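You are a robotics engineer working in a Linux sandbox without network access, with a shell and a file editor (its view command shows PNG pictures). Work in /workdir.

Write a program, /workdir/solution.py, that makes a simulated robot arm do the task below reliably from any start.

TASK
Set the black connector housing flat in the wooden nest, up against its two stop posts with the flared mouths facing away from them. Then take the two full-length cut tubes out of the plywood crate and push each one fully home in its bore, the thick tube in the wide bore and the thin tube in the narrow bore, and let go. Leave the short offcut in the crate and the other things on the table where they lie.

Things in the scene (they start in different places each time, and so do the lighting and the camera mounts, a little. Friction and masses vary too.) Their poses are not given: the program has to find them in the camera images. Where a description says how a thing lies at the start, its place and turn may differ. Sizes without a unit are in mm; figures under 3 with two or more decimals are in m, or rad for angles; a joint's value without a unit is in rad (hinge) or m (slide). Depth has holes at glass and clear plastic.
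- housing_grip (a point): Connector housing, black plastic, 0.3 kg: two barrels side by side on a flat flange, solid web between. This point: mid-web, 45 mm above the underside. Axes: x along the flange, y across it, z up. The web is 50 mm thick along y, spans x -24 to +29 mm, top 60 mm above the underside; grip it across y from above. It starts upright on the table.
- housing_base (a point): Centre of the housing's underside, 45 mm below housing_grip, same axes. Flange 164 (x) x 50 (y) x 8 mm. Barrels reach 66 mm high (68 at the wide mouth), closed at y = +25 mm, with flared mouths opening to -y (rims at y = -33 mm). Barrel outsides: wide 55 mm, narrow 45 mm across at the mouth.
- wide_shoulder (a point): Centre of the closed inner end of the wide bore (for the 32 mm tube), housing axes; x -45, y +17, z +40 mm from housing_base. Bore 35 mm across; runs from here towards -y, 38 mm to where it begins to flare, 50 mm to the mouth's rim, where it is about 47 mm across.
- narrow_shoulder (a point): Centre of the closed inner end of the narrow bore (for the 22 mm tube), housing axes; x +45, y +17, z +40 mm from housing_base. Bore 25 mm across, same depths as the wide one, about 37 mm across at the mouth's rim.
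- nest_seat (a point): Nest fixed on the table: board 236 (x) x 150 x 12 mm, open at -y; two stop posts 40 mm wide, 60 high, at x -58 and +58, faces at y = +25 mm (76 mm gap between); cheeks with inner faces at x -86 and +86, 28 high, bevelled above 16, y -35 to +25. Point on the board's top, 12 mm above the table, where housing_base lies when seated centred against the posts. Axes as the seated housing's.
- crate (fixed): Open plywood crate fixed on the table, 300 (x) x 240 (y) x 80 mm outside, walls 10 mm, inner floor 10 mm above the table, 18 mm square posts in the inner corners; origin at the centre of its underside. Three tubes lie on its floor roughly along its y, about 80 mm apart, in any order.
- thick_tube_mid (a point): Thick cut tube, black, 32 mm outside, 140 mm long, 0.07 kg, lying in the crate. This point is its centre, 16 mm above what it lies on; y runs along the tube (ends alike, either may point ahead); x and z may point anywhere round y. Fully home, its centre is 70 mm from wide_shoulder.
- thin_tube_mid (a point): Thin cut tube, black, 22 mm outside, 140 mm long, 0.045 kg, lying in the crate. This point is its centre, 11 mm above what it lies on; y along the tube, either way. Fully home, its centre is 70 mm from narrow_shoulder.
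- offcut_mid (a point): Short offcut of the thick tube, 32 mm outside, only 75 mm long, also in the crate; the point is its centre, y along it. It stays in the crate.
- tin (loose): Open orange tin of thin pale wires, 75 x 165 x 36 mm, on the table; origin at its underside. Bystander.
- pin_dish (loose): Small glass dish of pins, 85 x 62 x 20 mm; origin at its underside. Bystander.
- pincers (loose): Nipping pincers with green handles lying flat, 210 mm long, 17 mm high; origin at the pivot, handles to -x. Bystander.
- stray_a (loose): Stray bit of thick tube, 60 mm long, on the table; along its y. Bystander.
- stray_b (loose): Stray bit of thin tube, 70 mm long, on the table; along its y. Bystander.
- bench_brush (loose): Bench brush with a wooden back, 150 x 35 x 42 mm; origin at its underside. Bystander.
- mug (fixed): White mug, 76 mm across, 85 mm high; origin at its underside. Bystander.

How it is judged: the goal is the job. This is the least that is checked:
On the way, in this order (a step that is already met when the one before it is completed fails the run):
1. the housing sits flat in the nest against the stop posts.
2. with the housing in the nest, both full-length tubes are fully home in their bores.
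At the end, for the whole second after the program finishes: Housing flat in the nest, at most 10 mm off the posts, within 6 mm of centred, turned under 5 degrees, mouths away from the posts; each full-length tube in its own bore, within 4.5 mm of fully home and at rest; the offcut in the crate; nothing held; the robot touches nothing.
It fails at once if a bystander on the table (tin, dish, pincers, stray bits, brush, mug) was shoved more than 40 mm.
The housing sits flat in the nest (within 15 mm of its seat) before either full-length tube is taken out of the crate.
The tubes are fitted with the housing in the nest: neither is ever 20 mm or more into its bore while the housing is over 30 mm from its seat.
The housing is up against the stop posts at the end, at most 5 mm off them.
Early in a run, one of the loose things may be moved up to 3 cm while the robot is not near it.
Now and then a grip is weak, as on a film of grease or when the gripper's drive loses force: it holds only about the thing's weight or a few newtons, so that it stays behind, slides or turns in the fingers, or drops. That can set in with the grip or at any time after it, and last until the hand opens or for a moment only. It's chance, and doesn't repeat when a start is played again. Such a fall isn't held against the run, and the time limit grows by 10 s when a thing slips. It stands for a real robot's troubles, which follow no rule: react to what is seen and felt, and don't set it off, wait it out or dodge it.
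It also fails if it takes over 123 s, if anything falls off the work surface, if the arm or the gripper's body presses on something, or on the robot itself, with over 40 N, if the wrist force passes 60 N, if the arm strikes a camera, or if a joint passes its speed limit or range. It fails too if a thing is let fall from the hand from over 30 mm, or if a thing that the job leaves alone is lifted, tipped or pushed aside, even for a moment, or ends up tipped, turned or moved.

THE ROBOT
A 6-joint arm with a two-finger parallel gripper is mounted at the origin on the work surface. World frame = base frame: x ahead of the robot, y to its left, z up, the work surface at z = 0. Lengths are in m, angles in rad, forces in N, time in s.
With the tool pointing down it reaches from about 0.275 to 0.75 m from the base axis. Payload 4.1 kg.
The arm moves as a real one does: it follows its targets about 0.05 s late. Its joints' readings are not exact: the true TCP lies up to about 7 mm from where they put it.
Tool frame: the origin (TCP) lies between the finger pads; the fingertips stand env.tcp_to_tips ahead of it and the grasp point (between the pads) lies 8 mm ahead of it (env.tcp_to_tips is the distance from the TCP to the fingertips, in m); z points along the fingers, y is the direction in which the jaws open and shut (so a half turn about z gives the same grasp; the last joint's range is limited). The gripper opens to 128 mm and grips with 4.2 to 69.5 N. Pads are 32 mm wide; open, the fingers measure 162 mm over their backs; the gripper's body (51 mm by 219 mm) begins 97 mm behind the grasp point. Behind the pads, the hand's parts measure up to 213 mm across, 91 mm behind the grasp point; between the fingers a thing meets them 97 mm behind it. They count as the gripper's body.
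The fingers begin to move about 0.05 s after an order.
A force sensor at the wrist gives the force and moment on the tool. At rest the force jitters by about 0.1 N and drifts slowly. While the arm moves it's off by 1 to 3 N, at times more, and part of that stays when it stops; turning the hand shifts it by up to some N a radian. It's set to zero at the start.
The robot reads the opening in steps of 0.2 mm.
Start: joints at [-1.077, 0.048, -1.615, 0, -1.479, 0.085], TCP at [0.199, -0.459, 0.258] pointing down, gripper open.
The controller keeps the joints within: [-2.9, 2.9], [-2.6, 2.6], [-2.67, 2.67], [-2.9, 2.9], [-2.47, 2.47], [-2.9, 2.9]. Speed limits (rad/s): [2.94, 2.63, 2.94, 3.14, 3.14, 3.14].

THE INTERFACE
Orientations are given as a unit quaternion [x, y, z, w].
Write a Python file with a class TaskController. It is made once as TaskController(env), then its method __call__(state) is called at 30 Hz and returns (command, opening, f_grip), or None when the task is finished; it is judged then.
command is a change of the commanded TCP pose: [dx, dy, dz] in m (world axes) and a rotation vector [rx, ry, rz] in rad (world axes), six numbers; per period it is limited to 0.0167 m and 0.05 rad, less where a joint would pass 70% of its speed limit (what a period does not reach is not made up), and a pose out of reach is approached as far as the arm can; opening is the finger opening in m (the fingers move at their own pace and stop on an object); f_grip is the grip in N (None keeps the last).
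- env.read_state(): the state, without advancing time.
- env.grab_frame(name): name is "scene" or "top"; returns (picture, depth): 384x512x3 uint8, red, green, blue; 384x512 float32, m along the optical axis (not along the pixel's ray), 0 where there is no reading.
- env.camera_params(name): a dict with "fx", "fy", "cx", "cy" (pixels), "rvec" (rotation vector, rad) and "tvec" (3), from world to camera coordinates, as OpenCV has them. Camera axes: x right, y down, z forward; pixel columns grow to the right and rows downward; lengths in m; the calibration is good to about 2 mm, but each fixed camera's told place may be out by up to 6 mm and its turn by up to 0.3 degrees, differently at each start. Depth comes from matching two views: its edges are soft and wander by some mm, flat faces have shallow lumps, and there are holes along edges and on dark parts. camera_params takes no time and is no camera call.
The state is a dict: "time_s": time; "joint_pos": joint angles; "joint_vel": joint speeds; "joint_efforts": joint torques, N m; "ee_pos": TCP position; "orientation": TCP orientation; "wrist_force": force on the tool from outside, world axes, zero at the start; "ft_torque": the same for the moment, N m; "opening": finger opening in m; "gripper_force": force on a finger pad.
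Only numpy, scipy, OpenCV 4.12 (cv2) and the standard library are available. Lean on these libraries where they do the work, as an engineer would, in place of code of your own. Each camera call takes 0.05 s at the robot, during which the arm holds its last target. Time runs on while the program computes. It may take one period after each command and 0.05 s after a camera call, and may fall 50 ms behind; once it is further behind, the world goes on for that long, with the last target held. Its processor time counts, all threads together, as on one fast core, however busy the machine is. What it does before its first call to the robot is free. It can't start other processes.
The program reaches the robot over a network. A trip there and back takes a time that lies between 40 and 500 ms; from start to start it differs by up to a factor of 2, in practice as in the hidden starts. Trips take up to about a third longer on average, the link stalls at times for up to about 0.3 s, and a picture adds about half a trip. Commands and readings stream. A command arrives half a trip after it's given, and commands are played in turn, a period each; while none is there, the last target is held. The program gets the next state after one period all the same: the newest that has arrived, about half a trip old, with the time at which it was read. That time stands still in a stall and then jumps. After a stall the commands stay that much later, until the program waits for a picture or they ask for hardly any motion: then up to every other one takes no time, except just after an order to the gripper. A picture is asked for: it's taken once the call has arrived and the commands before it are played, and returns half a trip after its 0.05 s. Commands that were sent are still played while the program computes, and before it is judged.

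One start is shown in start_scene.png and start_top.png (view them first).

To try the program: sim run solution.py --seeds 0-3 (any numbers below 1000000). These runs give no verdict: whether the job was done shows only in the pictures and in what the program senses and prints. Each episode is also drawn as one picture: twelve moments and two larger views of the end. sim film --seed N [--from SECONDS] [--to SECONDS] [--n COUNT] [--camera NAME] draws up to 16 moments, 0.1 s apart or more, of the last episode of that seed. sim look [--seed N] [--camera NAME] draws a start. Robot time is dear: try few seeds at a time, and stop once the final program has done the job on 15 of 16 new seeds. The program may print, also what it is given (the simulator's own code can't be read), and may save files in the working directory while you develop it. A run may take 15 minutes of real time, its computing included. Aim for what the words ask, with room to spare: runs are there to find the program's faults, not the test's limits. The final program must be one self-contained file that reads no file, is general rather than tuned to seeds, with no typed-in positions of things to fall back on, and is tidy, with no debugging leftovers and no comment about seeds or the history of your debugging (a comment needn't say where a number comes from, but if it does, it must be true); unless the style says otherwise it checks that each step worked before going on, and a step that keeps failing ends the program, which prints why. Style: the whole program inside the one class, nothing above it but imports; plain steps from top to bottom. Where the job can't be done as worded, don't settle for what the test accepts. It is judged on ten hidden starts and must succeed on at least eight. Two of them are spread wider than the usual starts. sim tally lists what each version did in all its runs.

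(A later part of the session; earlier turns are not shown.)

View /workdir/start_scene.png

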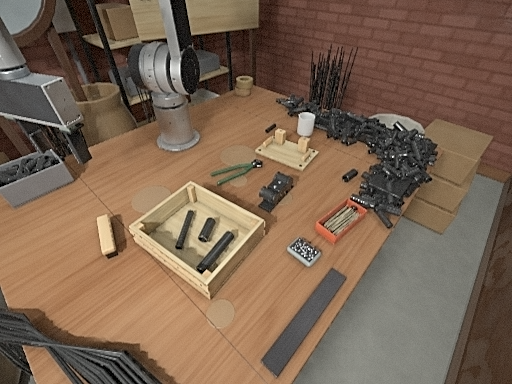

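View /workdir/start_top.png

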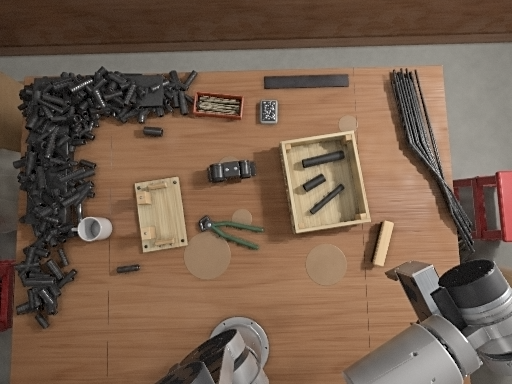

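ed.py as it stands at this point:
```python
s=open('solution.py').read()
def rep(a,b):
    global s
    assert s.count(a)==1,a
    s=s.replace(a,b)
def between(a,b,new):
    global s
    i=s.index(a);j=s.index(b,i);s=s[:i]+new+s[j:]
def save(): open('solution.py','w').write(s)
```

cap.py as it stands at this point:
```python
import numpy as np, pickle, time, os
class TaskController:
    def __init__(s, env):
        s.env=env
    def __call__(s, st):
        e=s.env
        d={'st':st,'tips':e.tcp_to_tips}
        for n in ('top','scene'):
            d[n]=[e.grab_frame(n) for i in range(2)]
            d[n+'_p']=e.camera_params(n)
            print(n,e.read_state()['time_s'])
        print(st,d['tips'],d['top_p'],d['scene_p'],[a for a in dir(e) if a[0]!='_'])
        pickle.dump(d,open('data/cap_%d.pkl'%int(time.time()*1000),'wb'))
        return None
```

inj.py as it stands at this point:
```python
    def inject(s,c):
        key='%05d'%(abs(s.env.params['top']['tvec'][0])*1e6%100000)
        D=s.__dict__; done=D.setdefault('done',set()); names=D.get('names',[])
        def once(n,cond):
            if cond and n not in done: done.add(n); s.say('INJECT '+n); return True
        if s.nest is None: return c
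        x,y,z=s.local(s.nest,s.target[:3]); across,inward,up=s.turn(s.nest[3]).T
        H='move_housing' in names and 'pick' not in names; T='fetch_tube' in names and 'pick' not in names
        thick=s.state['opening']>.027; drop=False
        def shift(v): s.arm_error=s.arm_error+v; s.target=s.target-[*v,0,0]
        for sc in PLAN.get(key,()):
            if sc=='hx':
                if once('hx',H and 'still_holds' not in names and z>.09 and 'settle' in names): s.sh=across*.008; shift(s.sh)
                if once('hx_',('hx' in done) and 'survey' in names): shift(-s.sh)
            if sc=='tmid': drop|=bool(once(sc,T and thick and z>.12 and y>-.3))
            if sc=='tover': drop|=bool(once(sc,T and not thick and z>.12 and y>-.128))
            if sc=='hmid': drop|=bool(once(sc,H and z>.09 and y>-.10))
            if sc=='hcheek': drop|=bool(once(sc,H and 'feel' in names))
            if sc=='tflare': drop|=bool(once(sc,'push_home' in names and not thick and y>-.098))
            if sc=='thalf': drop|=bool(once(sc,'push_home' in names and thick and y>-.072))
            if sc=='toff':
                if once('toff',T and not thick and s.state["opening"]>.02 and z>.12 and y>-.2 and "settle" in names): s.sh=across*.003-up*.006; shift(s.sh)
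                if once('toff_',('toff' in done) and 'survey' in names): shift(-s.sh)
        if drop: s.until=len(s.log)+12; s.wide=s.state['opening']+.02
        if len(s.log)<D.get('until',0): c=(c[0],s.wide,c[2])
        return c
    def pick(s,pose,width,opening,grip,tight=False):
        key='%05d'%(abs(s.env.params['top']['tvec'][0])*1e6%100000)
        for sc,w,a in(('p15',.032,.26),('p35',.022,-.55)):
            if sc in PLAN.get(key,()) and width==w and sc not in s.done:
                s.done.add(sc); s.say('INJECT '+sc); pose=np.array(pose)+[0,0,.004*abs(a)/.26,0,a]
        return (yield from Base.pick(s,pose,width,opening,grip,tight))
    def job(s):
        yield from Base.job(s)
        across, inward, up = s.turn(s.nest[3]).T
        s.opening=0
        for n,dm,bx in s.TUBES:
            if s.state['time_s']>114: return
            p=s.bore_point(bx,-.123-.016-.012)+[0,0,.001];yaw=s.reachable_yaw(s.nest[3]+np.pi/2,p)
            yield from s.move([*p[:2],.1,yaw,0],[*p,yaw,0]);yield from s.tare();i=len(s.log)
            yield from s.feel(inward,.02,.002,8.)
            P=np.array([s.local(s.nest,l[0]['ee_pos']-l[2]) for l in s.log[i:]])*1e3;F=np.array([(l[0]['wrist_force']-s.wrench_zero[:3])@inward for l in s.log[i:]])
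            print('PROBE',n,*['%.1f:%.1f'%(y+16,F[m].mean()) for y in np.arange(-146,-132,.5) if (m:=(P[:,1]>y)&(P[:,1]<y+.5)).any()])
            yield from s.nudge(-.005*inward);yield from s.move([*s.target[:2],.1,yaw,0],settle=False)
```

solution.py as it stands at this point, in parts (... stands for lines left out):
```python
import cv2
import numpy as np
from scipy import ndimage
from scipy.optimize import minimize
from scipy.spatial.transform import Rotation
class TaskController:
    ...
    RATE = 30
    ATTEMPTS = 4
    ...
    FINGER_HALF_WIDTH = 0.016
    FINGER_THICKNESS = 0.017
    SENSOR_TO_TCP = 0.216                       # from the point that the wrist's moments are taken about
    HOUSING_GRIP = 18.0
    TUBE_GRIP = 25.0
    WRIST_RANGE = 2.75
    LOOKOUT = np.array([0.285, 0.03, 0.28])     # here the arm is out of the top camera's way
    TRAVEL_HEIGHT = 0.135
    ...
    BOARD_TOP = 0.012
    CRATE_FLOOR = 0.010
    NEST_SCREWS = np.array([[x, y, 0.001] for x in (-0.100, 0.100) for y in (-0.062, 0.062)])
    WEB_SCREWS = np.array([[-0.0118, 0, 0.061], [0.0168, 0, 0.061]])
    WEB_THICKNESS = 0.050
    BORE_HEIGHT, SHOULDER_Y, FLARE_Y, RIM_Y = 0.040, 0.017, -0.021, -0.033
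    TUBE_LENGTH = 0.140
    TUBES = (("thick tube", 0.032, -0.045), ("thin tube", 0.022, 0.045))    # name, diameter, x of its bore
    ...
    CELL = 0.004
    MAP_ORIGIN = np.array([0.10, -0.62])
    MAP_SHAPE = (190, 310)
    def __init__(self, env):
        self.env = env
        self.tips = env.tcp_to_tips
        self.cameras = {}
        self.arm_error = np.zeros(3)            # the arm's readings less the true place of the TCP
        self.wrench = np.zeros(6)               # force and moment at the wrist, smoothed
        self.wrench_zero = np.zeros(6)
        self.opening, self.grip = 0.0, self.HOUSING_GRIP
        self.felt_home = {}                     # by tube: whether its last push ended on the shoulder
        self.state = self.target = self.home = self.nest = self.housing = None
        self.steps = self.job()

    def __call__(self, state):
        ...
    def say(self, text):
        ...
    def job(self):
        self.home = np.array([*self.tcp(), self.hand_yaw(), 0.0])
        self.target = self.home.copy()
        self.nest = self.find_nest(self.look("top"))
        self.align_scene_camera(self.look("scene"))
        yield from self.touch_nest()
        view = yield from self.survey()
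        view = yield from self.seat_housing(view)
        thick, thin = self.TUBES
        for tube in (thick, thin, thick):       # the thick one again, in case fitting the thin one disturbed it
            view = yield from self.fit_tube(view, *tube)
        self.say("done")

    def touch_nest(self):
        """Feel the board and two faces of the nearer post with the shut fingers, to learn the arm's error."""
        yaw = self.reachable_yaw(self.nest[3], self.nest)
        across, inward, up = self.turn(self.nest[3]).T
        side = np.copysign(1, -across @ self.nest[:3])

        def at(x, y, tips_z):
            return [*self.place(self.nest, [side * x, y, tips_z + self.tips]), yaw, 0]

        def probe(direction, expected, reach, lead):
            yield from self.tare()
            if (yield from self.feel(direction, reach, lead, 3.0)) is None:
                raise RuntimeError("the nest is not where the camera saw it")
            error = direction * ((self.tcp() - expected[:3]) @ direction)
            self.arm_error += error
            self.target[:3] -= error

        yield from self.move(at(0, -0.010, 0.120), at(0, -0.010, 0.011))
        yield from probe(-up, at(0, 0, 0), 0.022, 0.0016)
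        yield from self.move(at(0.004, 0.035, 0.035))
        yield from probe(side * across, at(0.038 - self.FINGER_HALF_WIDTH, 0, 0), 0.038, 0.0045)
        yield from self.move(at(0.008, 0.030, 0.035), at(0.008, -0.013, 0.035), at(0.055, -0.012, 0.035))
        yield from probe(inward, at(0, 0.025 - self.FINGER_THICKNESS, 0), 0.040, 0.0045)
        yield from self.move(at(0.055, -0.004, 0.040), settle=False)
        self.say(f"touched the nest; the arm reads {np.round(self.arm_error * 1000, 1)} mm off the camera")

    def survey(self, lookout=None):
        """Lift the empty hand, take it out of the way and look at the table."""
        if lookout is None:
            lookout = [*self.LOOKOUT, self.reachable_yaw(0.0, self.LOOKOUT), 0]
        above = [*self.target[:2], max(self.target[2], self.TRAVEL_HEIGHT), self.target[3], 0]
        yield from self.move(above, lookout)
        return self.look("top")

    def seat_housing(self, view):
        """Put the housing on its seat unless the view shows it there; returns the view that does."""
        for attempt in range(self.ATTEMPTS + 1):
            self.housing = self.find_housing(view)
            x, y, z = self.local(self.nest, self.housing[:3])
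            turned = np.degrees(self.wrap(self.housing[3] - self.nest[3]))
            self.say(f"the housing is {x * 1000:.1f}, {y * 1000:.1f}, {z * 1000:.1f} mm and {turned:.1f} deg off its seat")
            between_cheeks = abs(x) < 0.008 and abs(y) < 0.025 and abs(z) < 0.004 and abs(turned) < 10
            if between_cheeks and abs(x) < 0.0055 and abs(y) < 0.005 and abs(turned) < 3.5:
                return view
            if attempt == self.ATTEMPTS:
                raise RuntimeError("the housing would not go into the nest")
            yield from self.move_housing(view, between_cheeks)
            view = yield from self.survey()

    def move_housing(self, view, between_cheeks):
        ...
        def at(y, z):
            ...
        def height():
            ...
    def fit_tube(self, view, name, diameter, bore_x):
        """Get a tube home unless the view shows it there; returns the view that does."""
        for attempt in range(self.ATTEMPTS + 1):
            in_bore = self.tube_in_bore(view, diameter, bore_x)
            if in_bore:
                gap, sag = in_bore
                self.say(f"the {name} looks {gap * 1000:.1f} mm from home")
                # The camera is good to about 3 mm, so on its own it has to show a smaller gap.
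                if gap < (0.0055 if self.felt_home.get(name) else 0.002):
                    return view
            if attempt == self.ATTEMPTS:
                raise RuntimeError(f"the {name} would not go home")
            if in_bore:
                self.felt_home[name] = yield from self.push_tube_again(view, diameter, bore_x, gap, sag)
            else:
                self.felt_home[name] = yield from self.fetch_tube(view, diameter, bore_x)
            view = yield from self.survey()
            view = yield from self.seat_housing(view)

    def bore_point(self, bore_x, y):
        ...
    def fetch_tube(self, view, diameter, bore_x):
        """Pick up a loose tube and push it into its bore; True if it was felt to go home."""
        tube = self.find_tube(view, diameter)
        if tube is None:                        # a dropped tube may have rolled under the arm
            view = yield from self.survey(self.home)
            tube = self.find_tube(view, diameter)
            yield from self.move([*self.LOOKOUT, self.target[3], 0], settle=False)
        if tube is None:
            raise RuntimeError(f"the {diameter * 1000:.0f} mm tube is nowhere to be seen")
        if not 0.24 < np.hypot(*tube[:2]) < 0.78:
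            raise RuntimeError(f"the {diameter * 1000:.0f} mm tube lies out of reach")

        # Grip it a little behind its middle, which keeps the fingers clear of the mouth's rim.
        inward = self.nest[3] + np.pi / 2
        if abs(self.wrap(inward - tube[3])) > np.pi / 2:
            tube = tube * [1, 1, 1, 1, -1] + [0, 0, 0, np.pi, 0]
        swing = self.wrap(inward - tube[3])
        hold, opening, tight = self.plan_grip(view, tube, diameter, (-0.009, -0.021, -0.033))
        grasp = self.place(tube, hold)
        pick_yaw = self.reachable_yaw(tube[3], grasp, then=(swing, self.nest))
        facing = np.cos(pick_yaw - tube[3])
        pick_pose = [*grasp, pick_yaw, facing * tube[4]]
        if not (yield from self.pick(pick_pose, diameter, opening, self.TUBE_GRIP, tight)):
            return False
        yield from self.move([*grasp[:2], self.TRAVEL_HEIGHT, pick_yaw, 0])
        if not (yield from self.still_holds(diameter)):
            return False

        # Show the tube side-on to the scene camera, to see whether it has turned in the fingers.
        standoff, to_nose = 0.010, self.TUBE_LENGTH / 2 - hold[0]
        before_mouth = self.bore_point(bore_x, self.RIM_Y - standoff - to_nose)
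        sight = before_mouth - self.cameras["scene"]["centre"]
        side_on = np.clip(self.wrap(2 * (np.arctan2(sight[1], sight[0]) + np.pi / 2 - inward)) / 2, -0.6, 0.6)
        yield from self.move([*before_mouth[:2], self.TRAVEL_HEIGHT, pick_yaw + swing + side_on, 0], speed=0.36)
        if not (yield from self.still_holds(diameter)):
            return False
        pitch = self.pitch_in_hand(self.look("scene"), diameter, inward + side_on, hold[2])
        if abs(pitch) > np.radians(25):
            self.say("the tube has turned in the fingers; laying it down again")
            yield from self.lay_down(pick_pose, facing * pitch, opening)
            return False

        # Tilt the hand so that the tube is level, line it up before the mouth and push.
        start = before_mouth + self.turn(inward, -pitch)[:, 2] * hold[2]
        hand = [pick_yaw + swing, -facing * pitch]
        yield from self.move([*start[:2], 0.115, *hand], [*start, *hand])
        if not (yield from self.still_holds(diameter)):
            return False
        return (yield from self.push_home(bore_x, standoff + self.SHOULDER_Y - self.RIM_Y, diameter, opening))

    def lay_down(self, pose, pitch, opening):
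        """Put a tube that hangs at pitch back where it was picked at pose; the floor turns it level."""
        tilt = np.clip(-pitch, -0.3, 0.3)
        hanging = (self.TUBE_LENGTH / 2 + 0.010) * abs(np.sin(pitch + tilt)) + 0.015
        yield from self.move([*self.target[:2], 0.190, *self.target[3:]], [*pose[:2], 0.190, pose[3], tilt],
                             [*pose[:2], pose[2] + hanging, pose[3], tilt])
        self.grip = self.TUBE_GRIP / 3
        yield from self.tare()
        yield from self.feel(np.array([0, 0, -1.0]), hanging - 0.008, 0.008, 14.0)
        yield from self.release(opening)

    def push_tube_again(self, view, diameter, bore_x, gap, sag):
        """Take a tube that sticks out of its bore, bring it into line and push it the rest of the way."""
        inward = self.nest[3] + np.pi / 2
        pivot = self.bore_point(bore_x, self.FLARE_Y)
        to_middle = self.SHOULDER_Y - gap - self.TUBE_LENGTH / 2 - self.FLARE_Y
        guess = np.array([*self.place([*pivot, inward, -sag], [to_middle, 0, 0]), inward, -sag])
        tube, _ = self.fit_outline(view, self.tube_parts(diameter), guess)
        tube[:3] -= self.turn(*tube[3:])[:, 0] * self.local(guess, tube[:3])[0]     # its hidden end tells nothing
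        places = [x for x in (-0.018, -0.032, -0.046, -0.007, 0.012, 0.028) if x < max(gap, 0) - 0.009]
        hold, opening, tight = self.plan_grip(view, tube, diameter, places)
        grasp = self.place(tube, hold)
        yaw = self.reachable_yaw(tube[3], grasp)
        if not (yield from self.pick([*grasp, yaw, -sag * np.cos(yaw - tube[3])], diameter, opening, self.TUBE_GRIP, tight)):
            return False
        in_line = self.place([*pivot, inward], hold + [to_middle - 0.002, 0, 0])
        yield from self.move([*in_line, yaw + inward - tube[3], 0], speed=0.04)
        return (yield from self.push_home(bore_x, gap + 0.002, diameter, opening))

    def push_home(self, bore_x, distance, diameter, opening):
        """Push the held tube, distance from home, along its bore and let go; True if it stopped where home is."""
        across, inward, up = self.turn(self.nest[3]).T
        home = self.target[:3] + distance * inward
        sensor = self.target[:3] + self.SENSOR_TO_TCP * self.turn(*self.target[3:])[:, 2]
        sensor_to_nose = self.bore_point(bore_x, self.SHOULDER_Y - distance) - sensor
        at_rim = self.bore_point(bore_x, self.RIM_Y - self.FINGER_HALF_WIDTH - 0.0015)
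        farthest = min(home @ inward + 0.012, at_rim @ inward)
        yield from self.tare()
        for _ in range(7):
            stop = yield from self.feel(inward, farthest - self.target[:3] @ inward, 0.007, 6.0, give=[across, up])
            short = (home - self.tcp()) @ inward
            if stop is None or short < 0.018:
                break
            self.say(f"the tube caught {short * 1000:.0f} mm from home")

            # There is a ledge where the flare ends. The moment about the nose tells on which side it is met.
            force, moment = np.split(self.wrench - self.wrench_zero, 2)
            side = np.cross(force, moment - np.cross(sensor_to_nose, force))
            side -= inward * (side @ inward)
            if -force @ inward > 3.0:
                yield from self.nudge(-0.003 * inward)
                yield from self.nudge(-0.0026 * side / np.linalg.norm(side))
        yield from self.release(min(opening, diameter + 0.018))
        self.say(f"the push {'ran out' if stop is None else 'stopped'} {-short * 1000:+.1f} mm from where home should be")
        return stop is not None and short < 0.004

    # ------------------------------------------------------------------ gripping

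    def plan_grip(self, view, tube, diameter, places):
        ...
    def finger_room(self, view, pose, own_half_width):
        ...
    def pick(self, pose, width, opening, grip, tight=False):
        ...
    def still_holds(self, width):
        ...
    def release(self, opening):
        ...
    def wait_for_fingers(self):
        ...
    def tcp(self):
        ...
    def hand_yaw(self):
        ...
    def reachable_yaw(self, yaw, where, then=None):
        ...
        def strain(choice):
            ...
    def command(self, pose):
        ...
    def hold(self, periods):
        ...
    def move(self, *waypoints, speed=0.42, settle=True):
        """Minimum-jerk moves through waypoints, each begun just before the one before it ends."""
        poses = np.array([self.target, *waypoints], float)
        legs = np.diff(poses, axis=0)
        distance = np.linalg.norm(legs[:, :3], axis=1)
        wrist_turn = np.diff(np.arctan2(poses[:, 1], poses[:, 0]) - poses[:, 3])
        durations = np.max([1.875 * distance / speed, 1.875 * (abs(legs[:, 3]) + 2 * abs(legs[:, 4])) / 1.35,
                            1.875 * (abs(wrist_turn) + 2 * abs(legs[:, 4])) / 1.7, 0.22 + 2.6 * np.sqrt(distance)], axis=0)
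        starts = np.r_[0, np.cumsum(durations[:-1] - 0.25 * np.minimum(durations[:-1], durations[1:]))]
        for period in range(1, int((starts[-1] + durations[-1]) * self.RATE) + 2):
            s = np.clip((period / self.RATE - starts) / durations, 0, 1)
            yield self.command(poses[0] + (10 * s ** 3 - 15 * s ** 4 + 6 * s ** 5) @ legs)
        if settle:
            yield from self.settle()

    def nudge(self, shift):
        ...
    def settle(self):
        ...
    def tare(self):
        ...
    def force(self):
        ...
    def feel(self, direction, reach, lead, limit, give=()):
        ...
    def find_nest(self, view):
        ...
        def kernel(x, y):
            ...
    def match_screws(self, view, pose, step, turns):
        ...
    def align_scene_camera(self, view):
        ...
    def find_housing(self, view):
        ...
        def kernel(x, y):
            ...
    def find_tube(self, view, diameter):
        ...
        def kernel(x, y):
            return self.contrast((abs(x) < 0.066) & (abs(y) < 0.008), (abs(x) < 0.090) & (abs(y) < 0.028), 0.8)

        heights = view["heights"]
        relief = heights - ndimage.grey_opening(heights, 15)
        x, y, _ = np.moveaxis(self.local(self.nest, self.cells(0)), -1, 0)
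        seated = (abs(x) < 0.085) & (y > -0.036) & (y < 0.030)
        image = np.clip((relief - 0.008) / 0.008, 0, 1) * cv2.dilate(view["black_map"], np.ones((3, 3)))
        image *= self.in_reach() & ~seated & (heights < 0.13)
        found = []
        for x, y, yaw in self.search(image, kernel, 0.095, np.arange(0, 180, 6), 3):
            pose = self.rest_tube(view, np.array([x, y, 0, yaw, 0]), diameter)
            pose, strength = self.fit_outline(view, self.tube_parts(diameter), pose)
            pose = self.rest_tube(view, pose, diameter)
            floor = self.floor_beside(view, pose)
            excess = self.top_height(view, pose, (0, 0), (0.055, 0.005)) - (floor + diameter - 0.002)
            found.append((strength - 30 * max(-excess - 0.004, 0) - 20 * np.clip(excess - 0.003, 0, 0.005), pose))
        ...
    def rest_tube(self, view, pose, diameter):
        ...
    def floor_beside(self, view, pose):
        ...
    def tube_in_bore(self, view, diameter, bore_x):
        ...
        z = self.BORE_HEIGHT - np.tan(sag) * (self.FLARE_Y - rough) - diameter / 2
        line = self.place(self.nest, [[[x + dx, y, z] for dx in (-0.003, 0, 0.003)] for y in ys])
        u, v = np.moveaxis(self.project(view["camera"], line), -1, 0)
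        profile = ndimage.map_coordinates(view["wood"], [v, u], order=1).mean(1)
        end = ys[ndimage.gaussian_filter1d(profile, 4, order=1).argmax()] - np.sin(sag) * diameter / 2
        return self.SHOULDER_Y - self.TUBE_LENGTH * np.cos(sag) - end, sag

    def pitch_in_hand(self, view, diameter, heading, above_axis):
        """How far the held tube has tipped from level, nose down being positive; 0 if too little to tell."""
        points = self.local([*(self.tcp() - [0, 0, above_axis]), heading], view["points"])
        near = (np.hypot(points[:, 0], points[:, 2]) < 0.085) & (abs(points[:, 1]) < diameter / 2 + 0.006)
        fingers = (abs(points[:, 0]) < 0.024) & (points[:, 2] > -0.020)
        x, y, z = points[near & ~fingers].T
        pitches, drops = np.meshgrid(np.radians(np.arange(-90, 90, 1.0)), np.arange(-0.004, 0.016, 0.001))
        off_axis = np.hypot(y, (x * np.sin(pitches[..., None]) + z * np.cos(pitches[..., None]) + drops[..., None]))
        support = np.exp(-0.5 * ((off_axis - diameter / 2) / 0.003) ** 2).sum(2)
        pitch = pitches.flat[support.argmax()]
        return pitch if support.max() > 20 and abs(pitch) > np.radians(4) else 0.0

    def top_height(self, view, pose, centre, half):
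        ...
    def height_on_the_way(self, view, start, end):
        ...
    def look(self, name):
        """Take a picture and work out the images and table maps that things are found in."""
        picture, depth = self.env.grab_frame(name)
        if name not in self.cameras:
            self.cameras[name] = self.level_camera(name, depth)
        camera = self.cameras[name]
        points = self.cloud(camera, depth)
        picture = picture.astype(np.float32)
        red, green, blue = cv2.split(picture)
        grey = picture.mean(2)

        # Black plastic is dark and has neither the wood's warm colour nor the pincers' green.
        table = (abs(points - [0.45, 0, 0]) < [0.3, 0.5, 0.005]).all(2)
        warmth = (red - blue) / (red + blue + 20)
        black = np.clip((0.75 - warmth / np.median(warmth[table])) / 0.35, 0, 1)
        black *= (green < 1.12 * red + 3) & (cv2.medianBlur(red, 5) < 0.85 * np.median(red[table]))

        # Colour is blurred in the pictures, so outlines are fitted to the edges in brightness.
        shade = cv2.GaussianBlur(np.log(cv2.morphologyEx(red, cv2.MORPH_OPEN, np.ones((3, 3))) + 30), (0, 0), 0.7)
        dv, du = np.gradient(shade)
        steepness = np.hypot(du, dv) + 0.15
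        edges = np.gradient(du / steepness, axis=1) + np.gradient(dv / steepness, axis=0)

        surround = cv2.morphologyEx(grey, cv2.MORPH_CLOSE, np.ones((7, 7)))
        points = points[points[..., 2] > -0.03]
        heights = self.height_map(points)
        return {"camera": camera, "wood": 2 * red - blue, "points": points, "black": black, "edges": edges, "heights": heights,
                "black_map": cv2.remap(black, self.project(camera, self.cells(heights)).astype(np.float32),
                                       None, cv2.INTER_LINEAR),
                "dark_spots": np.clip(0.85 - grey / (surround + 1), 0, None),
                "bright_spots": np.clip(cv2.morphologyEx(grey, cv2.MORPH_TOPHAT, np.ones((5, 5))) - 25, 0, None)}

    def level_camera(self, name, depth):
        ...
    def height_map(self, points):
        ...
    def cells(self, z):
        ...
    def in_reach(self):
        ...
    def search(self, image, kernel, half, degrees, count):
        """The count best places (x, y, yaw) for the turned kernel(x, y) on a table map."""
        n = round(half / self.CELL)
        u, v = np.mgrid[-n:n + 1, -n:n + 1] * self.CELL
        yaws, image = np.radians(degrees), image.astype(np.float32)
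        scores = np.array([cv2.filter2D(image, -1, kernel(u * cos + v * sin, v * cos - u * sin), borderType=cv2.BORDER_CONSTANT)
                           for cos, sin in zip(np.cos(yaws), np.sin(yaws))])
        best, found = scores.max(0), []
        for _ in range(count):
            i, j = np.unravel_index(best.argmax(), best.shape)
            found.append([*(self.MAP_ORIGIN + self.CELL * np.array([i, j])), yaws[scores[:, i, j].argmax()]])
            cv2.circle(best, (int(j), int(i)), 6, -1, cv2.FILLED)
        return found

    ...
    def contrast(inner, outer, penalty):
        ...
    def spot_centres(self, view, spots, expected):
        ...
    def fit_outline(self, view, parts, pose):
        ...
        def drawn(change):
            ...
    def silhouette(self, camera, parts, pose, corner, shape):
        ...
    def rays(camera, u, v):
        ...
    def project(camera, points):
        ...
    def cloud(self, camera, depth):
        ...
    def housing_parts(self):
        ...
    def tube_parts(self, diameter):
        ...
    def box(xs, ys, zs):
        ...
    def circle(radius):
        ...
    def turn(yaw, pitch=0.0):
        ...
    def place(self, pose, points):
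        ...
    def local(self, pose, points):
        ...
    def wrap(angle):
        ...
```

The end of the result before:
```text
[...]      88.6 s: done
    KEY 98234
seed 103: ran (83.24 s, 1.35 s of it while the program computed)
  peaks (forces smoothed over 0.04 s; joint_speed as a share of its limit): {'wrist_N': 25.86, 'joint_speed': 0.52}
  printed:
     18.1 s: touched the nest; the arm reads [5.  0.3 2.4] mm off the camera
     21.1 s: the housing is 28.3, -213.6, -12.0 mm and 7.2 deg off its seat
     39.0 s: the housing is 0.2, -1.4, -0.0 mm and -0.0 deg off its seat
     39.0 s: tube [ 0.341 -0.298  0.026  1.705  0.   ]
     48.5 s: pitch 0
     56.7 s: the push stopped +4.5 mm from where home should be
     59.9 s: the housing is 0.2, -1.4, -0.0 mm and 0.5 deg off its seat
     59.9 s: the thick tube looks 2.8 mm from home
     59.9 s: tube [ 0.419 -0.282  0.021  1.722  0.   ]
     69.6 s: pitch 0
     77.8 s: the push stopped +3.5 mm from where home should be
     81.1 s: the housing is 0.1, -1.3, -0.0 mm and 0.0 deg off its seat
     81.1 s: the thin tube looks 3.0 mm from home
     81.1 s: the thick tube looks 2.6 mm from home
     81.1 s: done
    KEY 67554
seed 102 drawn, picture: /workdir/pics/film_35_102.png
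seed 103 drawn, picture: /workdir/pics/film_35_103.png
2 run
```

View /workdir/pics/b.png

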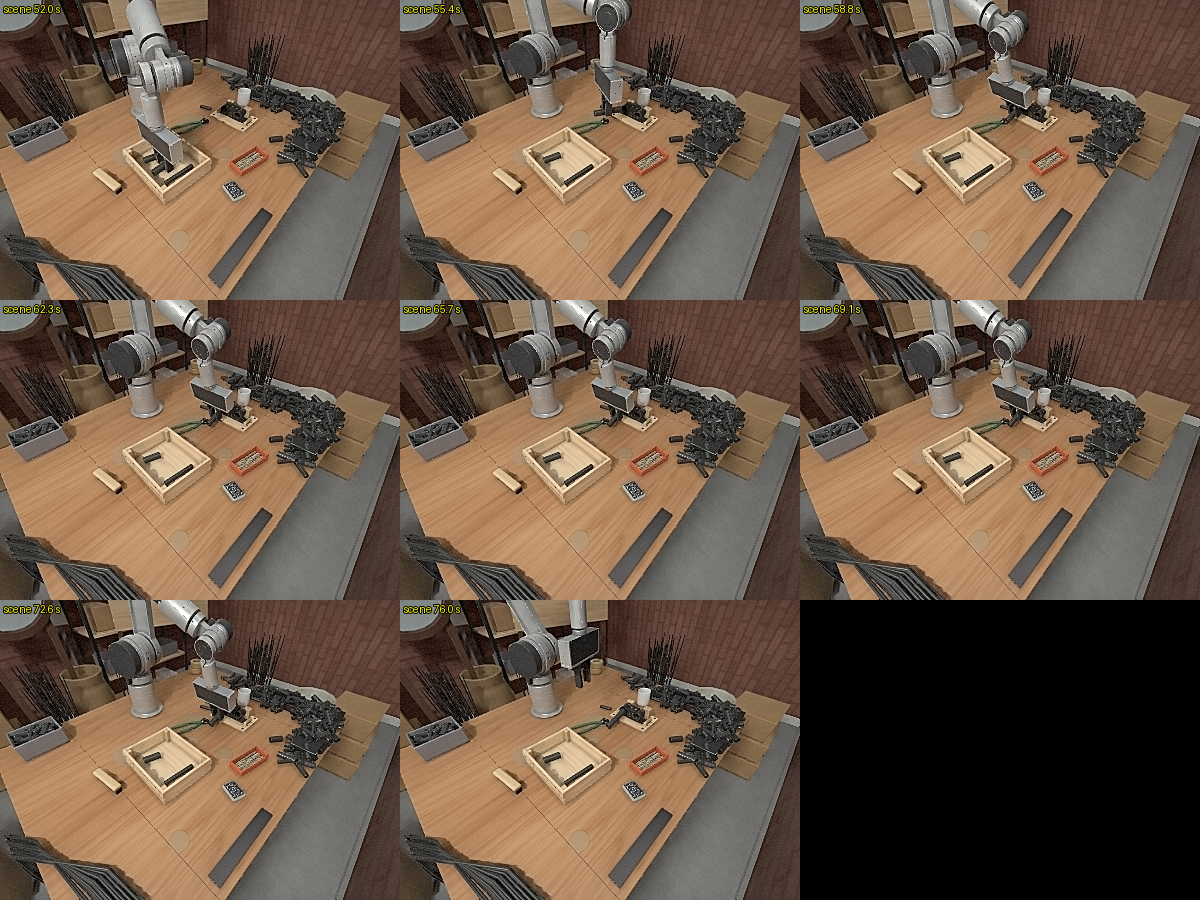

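```bash
cd /workdir; python3 - <<'E'
from ed import *
rep('''        self.felt_home = {}                     # by tube: whether its last push ended on the shoulder
''','''        self.allowed_gap = {}                   # by diameter: the most the camera may show for a tube to count as home
        self.crate_place = {}                   # by diameter: where and with what opening the tube was first gripped
''')
between("                # The camera is good to about 3 mm","            view = yield from self.survey()\n            view = yield from self.seat",'''                if gap < self.allowed_gap.get(diameter, -np.inf):
                    return view
            if attempt == self.ATTEMPTS:
                raise RuntimeError(f"the {name} would not go home")

            # The camera is only good to about 3 mm, so a tube that was not felt to go home is pushed again.
            if in_bore:
                felt = yield from self.push_tube_again(view, diameter, bore_x, gap, sag)
                self.allowed_gap[diameter] = 0.0055 if felt else 0.0015
            else:
                felt = yield from self.fetch_tube(view, diameter, bore_x)
                self.allowed_gap[diameter] = 0.0055 if felt else -np.inf
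''')
rep('''        if not (yield from self.pick(pick_pose, diameter, opening, self.TUBE_GRIP, tight)):''','''        self.crate_place.setdefault(diameter, (grasp, pick_yaw, opening))
        if not (yield from self.pick(pick_pose, diameter, opening, self.TUBE_GRIP, tight)):''')
between("        pitch = self.pitch_in_hand(","        # Tilt the hand",'''        pitch, sunk = self.tube_in_hand(self.look("scene"), diameter, inward + side_on, hold[2])
        if abs(pitch) > np.radians(8.5) or abs(sunk) > 0.0055:
            self.say(f"the tube has turned {np.degrees(pitch):.0f} deg and sunk {sunk * 1000:.0f} mm in the fingers")
            yield from self.lay_down(diameter, facing * pitch)
            return False
        if abs(pitch) < np.radians(3.5):        # within what the camera can tell
            pitch = sunk = 0.0

''')
rep("to see whether it has turned in the fingers","to see whether it has slipped in the fingers")
rep("self.turn(inward, -pitch)[:, 2] * hold[2]","self.turn(inward, -pitch)[:, 2] * (hold[2] + sunk)")
between("    def lay_down","    def push_tube_again",'''    def lay_down(self, diameter, pitch):
        """Put a tube that hangs at pitch back on its place in the crate, whose floor turns it level."""
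        place, yaw, opening = self.crate_place[diameter]
        hand = [self.reachable_yaw(yaw, place), np.clip(-pitch, -0.3, 0.3)]
        high = self.TRAVEL_HEIGHT + 0.080 * abs(np.sin(pitch))
        hanging = 0.080 * abs(np.sin(pitch + hand[1])) + 0.025
        yield from self.move([*self.target[:2], high, *self.target[3:]], [*place[:2], high, *hand],
                             [*place[:2], place[2] + hanging, *hand], speed=0.36)
        self.grip = self.TUBE_GRIP / 3
        yield from self.tare()
        yield from self.feel(np.array([0, 0, -1.0]), hanging - 0.007, 0.008, 12.0)
        yield from self.release(min(opening, diameter + 0.014))

''')
rep("        for _ in range(7):","        for _ in range(5):")
rep('''                yield from self.nudge(-0.0026 * side / np.linalg.norm(side))
''','''                yield from self.nudge(-0.0026 * side / np.linalg.norm(side))
        else:
            self.say("the tube will not enter the bore as it is held")
            yield from self.nudge(-0.020 * inward)
            yield from self.lay_down(diameter, 0.0)
            return False
''')
rep('''    def pitch_in_hand(self, view, diameter, heading, above_axis):
        """How far the held tube has tipped from level, nose down being positive; 0 if too little to tell."""''','''    def tube_in_hand(self, view, diameter, heading, above_axis):
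        """How far the held tube has tipped nose down and how far it has sunk; zeros if it cannot be seen."""''')
rep("np.arange(-0.004, 0.016, 0.001)","np.arange(-0.006, 0.022, 0.001)")
rep('''        pitch = pitches.flat[support.argmax()]
        return pitch if support.max() > 20 and abs(pitch) > np.radians(4) else 0.0''','''        if support.max() < 20:
            return 0.0, 0.0
        best = support.argmax()
        return pitches.flat[best], drops.flat[best] - 0.006     # the soft depth shows a tube about 6 mm too low''')
rep("max(self.target[2], self.TRAVEL_HEIGHT), self.target[3], 0]","max(self.target[2], self.TRAVEL_HEIGHT), *self.target[3:]]")
rep("at(0.008, -0.013, 0.035), at(0.055, -0.012, 0.035))","at(0.008, -0.012, 0.035), at(0.055, -0.009, 0.035))")
rep('''            found.append((strength - 30''','''            # A top that is too low or too high for this diameter counts against it.
            found.append((strength - 30''')
save()
E
python3 - <<'E'
s=open('/workdir/inj.py').read()
s=s[:s.index("    def job(s)")].replace("('p35',.022,-.55)","('p35',.022,-.3)")
s+='''    def tube_in_hand(s,*a):
        p=Base.tube_in_hand(s,*a); s.say('pitch %.0f sunk %.1f'%(np.degrees(p[0]),p[1]*1e3)); return p
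'''
s=s.replace("            if sc=='toff':","""            if sc=='big':
                if once('big',T and thick and 'push_home' not in names and z<.08 and y>-.2): s.sh=-up*.005-across*.016; shift(s.sh)
                if once('big_',('big' in done) and 'lay_down' in names and z>.1): shift(-s.sh)
            if sc=='toff':""")
open('/workdir/inj.py','w').write(s)
E
cat solution.py devtail.py inj.py > dev.py; echo "PLAN={'67554':['p15'],'78280':['p35'],'94206':['big']}" >> dev.py;  sim run dev.py --seeds 103,7,3
```

```text
seed 103: ran (106.23 s, 1.6 s of it while the program computed)
  peaks (forces smoothed over 0.04 s; joint_speed as a share of its limit): {'wrist_N': 25.3, 'joint_speed': 0.53}
  printed:
     17.6 s: touched the nest; the arm reads [5.  0.3 2.4] mm off the camera
     20.6 s: the housing is 28.3, -213.6, -12.0 mm and 7.2 deg off its seat
     38.4 s: the housing is 0.2, -1.6, -0.0 mm and 0.0 deg off its seat
     38.4 s: INJECT p15
     50.5 s: pitch 15 sunk 4.0
     50.5 s: the tube has turned 15 deg and sunk 4 mm in the fingers
     61.1 s: the housing is 0.2, -1.6, -0.0 mm and -0.0 deg off its seat
     70.8 s: pitch 2 sunk 0.0
     80.0 s: the push stopped +4.7 mm from where home should be
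     83.4 s: the housing is 0.2, -1.4, -0.0 mm and 0.3 deg off its seat
     83.4 s: the thick tube looks 3.0 mm from home
     92.8 s: pitch -1 sunk -1.0
    100.8 s: the push stopped +3.7 mm from where home should be
    104.1 s: the housing is 0.2, -1.4, -0.0 mm and 0.4 deg off its seat
    104.1 s: the thin tube looks 2.8 mm from home
    104.1 s: the thick tube looks 2.2 mm from home
    104.1 s: done
    KEY 67554
seed 7: ran (99.64 s, 1.49 s of it while the program computed)
  peaks (forces smoothed over 0.04 s; joint_speed as a share of its limit): {'wrist_N': 24.36, 'joint_speed': 0.55}
  printed:
     16.2 s: touched the nest; the arm reads [9.4 4.4 2.7] mm off the camera
     19.0 s: the housing is 26.5, -190.4, -12.0 mm and -136.1 deg off its seat
     39.1 s: the housing is -1.6, -1.7, -0.0 mm and -0.4 deg off its seat
     48.4 s: pitch 0 sunk -2.0
     55.2 s: the push stopped +3.0 mm from where home should be
     58.4 s: the housing is -1.6, -1.4, -0.0 mm and 0.5 deg off its seat
     58.4 s: the thick tube looks 1.6 mm from home
     58.4 s: INJECT p35
     68.4 s: pitch 16 sunk 4.0
     68.4 s: the tube has turned 16 deg and sunk 4 mm in the fingers
     78.4 s: the housing is -1.6, -1.5, -0.0 mm and 0.6 deg off its seat
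     87.8 s: pitch -1 sunk 0.0
     94.5 s: the push stopped +2.7 mm from where home should be
     97.7 s: the housing is -1.6, -1.5, -0.0 mm and -0.3 deg off its seat
     97.7 s: the thin tube looks -1.0 mm from home
     97.7 s: the thick tube looks 1.5 mm from home
     97.7 s: done
    KEY 78280
seed 3: stopped at 72.71 s: the force at the wrist passed 60 N (72.71 s, 1.12 s of it while the program computed)
  peaks (forces smoothed over 0.04 s; joint_speed as a share of its limit): {'wrist_N': 65.01, 'joint_speed': 0.56}
  printed:
     18.2 s: touched the nest; the arm reads [1.1 1.5 2.8] mm off the camera
     21.1 s: the housing is 30.7, -186.0, -12.0 mm and -9.7 deg off its seat
     32.0 s: the housing met a cheek
     33.0 s: the housing met a cheek
     40.0 s: the housing is 1.5, -2.3, -0.0 mm and 0.2 deg off its seat
     50.0 s: pitch 3 sunk -2.0
     51.5 s: INJECT big
     54.4 s: the tube caught 44 mm from home
     56.0 s: the tube caught 43 mm from home
     57.6 s: the tube caught 43 mm from home
     59.9 s: the tube caught 33 mm from home
     64.9 s: the push stopped +7.0 mm from where home should be
     67.9 s: the housing is -2.3, -2.0, -0.0 mm and -0.2 deg off its seat
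     67.9 s: the thick tube looks 3.0 mm from home
seed 3 drawn, picture: /workdir/pics/film_38_3.png
seed 7 drawn, picture: /workdir/pics/film_38_7.png
seed 103 drawn, picture: /workdir/pics/film_38_103.png
3 run
```

```bash
cd /workdir; awk 'length>125{print FNR": "length}' solution.py; python3 - <<'E'
from ed import *
rep('''        durations = np.max([1.875 * distance / speed, 1.875 * (abs(legs[:, 3]) + 2 * abs(legs[:, 4])) / 1.35,
                            1.875 * (abs(wrist_turn) + 2 * abs(legs[:, 4])) / 1.7, 0.22 + 2.6 * np.sqrt(distance)], axis=0)
''','''        tilt = 2 * abs(legs[:, 4])              # tilting moves several joints at once
        at_top_speed = np.max([distance / speed, (abs(legs[:, 3]) + tilt) / 1.35, (abs(wrist_turn) + tilt) / 1.7], axis=0)
        durations = np.maximum(1.875 * at_top_speed, 0.22 + 2.6 * np.sqrt(distance))
''')
rep('''        scores = np.array([cv2.filter2D(image, -1, kernel(u * cos + v * sin, v * cos - u * sin), borderType=cv2.BORDER_CONSTANT)
                           for cos, sin in zip(np.cos(yaws), np.sin(yaws))])''','''        kernels = [kernel(u * cos + v * sin, v * cos - u * sin) for cos, sin in zip(np.cos(yaws), np.sin(yaws))]
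        scores = np.array([cv2.filter2D(image, -1, weights, borderType=cv2.BORDER_CONSTANT) for weights in kernels])''')
rep('''        return {"camera": camera, "wood": 2 * red - blue, "points": points, "black": black, "edges": edges, "heights": heights,
''','''        return {"camera": camera, "points": points, "heights": heights,
                "black": black, "wood": 2 * red - blue, "edges": edges,
''')
save()
E
sim run solution.py --seeds 200-203 | grep -v "off its seat"
```

```text
687: 127
731: 128
seed 200: ran (88.69 s, 0.92 s of it while the program computed)
  peaks (forces smoothed over 0.04 s; joint_speed as a share of its limit): {'wrist_N': 27.49, 'joint_speed': 0.55}
  printed:
     18.8 s: touched the nest; the arm reads [5.6 5.6 2.7] mm off the camera
     60.2 s: the push stopped +2.7 mm from where home should be
     63.6 s: the thick tube looks -1.0 mm from home
     77.7 s: the tube caught 37 mm from home
     83.2 s: the push stopped +3.0 mm from where home should be
     86.6 s: the thin tube looks 3.0 mm from home
     86.6 s: the thick tube looks -0.6 mm from home
     86.6 s: done
seed 201: ran (80.36 s, 1.02 s of it while the program computed)
  peaks (forces smoothed over 0.04 s; joint_speed as a share of its limit): {'wrist_N': 25.41, 'joint_speed': 0.56}
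  printed:
     16.9 s: touched the nest; the arm reads [ 3.5 -0.1  2.4] mm off the camera
     54.6 s: the push stopped +4.6 mm from where home should be
     57.6 s: the thick tube looks 1.7 mm from home
     75.3 s: the push stopped +3.5 mm from where home should be
     78.4 s: the thin tube looks 1.2 mm from home
     78.4 s: the thick tube looks 2.6 mm from home
     78.4 s: done
seed 202: ran (80.21 s, 0.97 s of it while the program computed)
  peaks (forces smoothed over 0.04 s; joint_speed as a share of its limit): {'wrist_N': 23.81, 'joint_speed': 0.56}
  printed:
     17.1 s: touched the nest; the arm reads [3.8 5.1 2.8] mm off the camera
     55.3 s: the push stopped +3.3 mm from where home should be
     58.5 s: the thick tube looks 2.8 mm from home
     75.2 s: the push stopped +1.9 mm from where home should be
     78.3 s: the thin tube looks -1.7 mm from home
     78.3 s: the thick tube looks 2.6 mm from home
     78.3 s: done
seed 203: ran (89.27 s, 0.98 s of it while the program computed)
  peaks (forces smoothed over 0.04 s; joint_speed as a share of its limit): {'wrist_N': 25.04, 'joint_speed': 0.56}
  printed:
     19.2 s: touched the nest; the arm reads [2.6 0.4 2.1] mm off the camera
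     62.2 s: the push stopped +3.3 mm from where home should be
     65.3 s: the thick tube looks 3.7 mm from home
     84.0 s: the push stopped +4.8 mm from where home should be
     87.2 s: the thin tube looks -0.8 mm from home
     87.2 s: the thick tube looks 4.4 mm from home
     87.2 s: done
seed 200 drawn, picture: /workdir/pics/film_42_200.png
seed 201 drawn, picture: /workdir/pics/film_42_201.png
seed 202 drawn, picture: /workdir/pics/film_42_202.png
seed 203 drawn, picture: /workdir/pics/film_42_203.png
4 run
```

```bash
cd /workdir; sim run solution.py --seeds 204-209 | grep -v "off its seat"; sim look --seed 200 --camera top
```

```text
seed 204: ran (77.68 s, 0.98 s of it while the program computed)
  peaks (forces smoothed over 0.04 s; joint_speed as a share of its limit): {'wrist_N': 28.5, 'joint_speed': 0.47}
  printed:
     16.9 s: touched the nest; the arm reads [1.5 5.4 2.7] mm off the camera
     53.5 s: the push stopped +6.3 mm from where home should be
     56.6 s: the thick tube looks 3.6 mm from home
     72.5 s: the push stopped +5.1 mm from where home should be
     75.8 s: the thin tube looks 3.3 mm from home
     75.8 s: the thick tube looks 3.4 mm from home
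     75.8 s: done
seed 205: ran (84.31 s, 0.99 s of it while the program computed)
  peaks (forces smoothed over 0.04 s; joint_speed as a share of its limit): {'wrist_N': 24.77, 'joint_speed': 0.56}
  printed:
     16.0 s: touched the nest; the arm reads [5.5 1.1 2.7] mm off the camera
     53.5 s: the tube caught 39 mm from home
     55.2 s: the tube caught 37 mm from home
     59.9 s: the push stopped +3.6 mm from where home should be
     63.1 s: the thick tube looks 4.0 mm from home
     79.4 s: the push stopped +3.9 mm from where home should be
     82.5 s: the thin tube looks -0.5 mm from home
     82.5 s: the thick tube looks 3.8 mm from home
     82.5 s: done
seed 206: stopped at 24.98 s: the force at the wrist passed 60 N (24.98 s, 0.37 s of it while the program computed)
  peaks (forces smoothed over 0.04 s; joint_speed as a share of its limit): {'wrist_N': 66.04, 'joint_speed': 0.46}
  printed:
     16.3 s: touched the nest; the arm reads [0.4 1.8 2.8] mm off the camera
seed 207: ran (82.57 s, 1.01 s of it while the program computed)
  peaks (forces smoothed over 0.04 s; joint_speed as a share of its limit): {'wrist_N': 24.85, 'joint_speed': 0.56}
  printed:
     17.3 s: touched the nest; the arm reads [7.6 2.2 2.8] mm off the camera
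     56.7 s: the push stopped +3.2 mm from where home should be
     60.0 s: the thick tube looks 2.4 mm from home
     77.3 s: the push stopped +2.8 mm from where home should be
     80.6 s: the thin tube looks 2.0 mm from home
     80.6 s: the thick tube looks 1.6 mm from home
     80.6 s: done
seed 208: ran (79.03 s, 0.98 s of it while the program computed)
  peaks (forces smoothed over 0.04 s; joint_speed as a share of its limit): {'wrist_N': 27.08, 'joint_speed': 0.52}
  printed:
     17.1 s: touched the nest; the arm reads [-0.1  1.4  2.3] mm off the camera
     54.6 s: the push stopped +1.0 mm from where home should be
     57.6 s: the thick tube looks 0.9 mm from home
     74.1 s: the push stopped +5.4 mm from where home should be
     77.2 s: the thin tube looks 0.9 mm from home
     77.2 s: the thick tube looks 0.2 mm from home
     77.2 s: done
seed 209: stopped at 88.26 s: the force at the wrist passed 60 N (88.26 s, 1.09 s of it while the program computed)
  peaks (forces smoothed over 0.04 s; joint_speed as a share of its limit): {'wrist_N': 67.82, 'joint_speed': 0.57}
  printed:
     18.1 s: touched the nest; the arm reads [1.  7.5 2.2] mm off the camera
     35.5 s: the housing met a cheek
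     53.2 s: the tube has turned -14 deg and sunk -9 mm in the fingers
     73.8 s: the tube has turned -13 deg and sunk -12 mm in the fingers
seed 204 drawn, picture: /workdir/pics/film_48_204.png
seed 205 drawn, picture: /workdir/pics/film_48_205.png
seed 206 drawn, picture: /workdir/pics/film_48_206.png
seed 207 drawn, picture: /workdir/pics/film_48_207.png
seed 208 drawn, picture: /workdir/pics/film_48_208.png
seed 209 drawn, picture: /workdir/pics/film_48_209.png
6 run
picture: /workdir/pics/look_1.png
```

View /workdir/pics/film_48_206.png

View /workdir/pics/film_48_209.png

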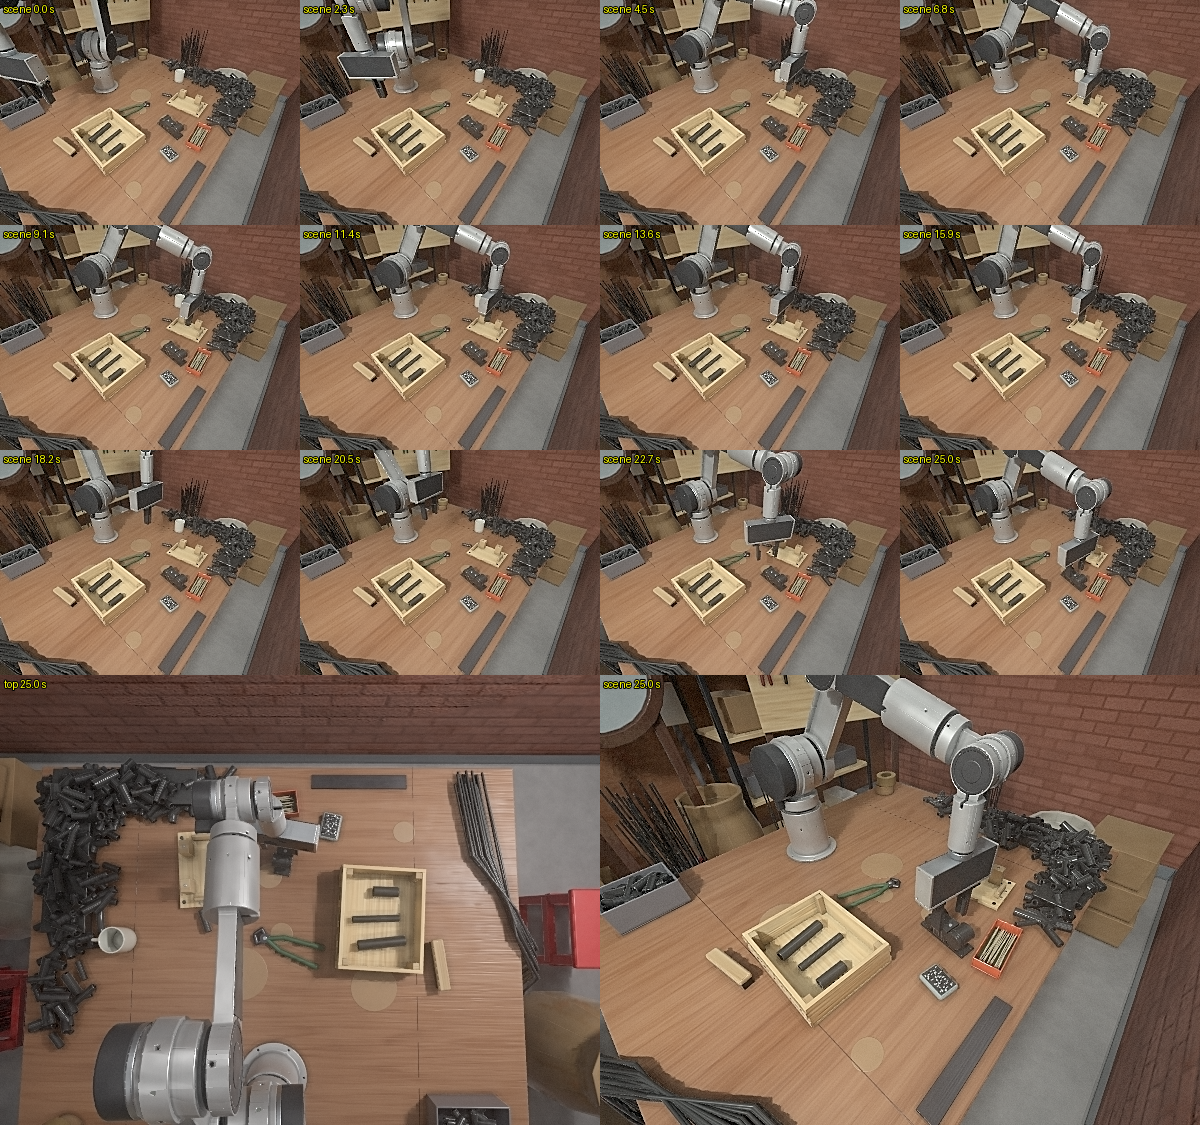

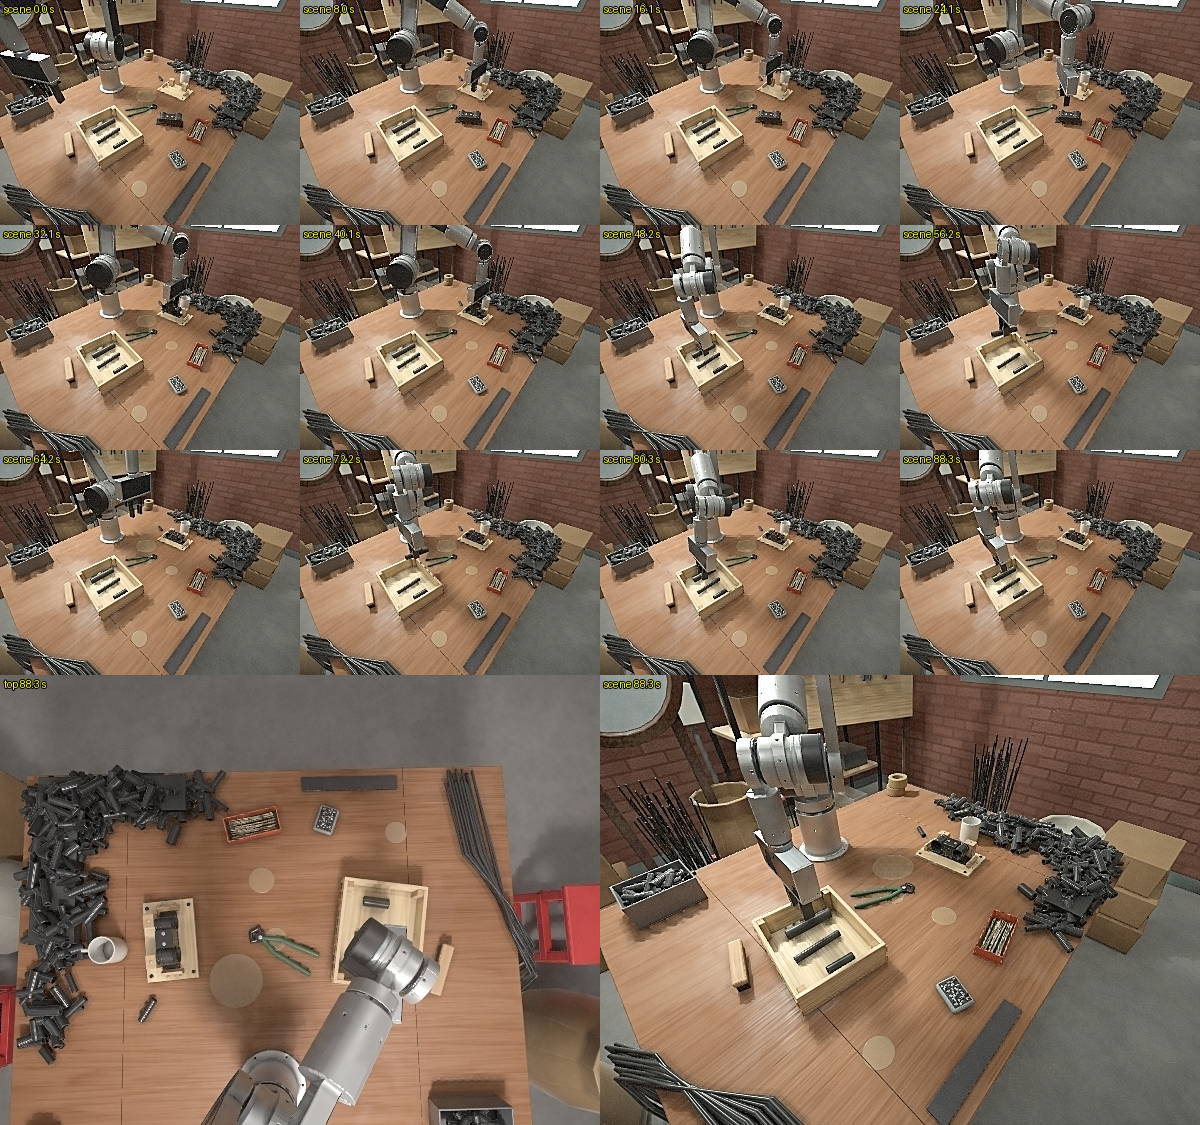

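```bash
cd /workdir; cat solution.py devtail.py > dev.py; cat >> dev.py <<'E'
    def pick(s,pose,*a):
        print(np.round(pose,3),a)
        yield from s.hold(120); s.look('top')
        raise RuntimeError('x')
E
sim run dev.py --seeds 206; cat > cap.py <<'E'
import pickle
class TaskController:
    def __init__(s, env): s.env=env
    def __call__(s, st):
        e=s.env;d={'top':[e.grab_frame('top') for i in range(2)],'top_p':e.camera_params('top')}
        key='%05d'%(abs(d['top_p']['tvec'][0])*1e6%100000);print('KEY',key)
        pickle.dump(d,open('data/cap2_%s.pkl'%key,'wb'))
E
sim run cap.py --seeds 206,209,300-337 | grep -E "^seed .*ran|KEY" | paste - - | awk '{print $2,$NF}' | tr '\n' ' '
```

```text
seed 206: ran (25.36 s, 0.47 s of it while the program computed)
  peaks (forces smoothed over 0.04 s; joint_speed as a share of its limit): {'wrist_N': 15.43, 'joint_speed': 0.4}
  printed:
     16.3 s: touched the nest; the arm reads [0.4 1.8 2.8] mm off the camera
     19.1 s: the housing is 43.5, -259.0, -12.0 mm and 167.1 deg off its seat
    [ 0.681 -0.03   0.053  2.989  0.   ] (0.05, np.float64(0.076), 18.0, np.False_)
     23.6 s: giving up: x
    KEY 79747
seed 206 drawn, picture: /workdir/pics/film_49_206.png
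1 run
206: 79747 209: 88479 300: 02009 301: 95730 302: 85297 303: 71623 304: 55180 305: 49476 306: 55890 307: 81009 308: 93870 309: 08702 310: 97768 311: 91121 312: 93257 313: 64431 314: 52188 315: 72596 316: 71930 317: 92484 318: 79555 319: 78965 320: 55759 321: 58485 322: 74373 323: 82118 324: 99041 325: 61477 326: 80533 327: 54907 328: 61686 329: 76728 330: 90437 331: 70705 332: 80075 333: 69244 334: 90090 335: 98007 336: 68684 337: 72602
```

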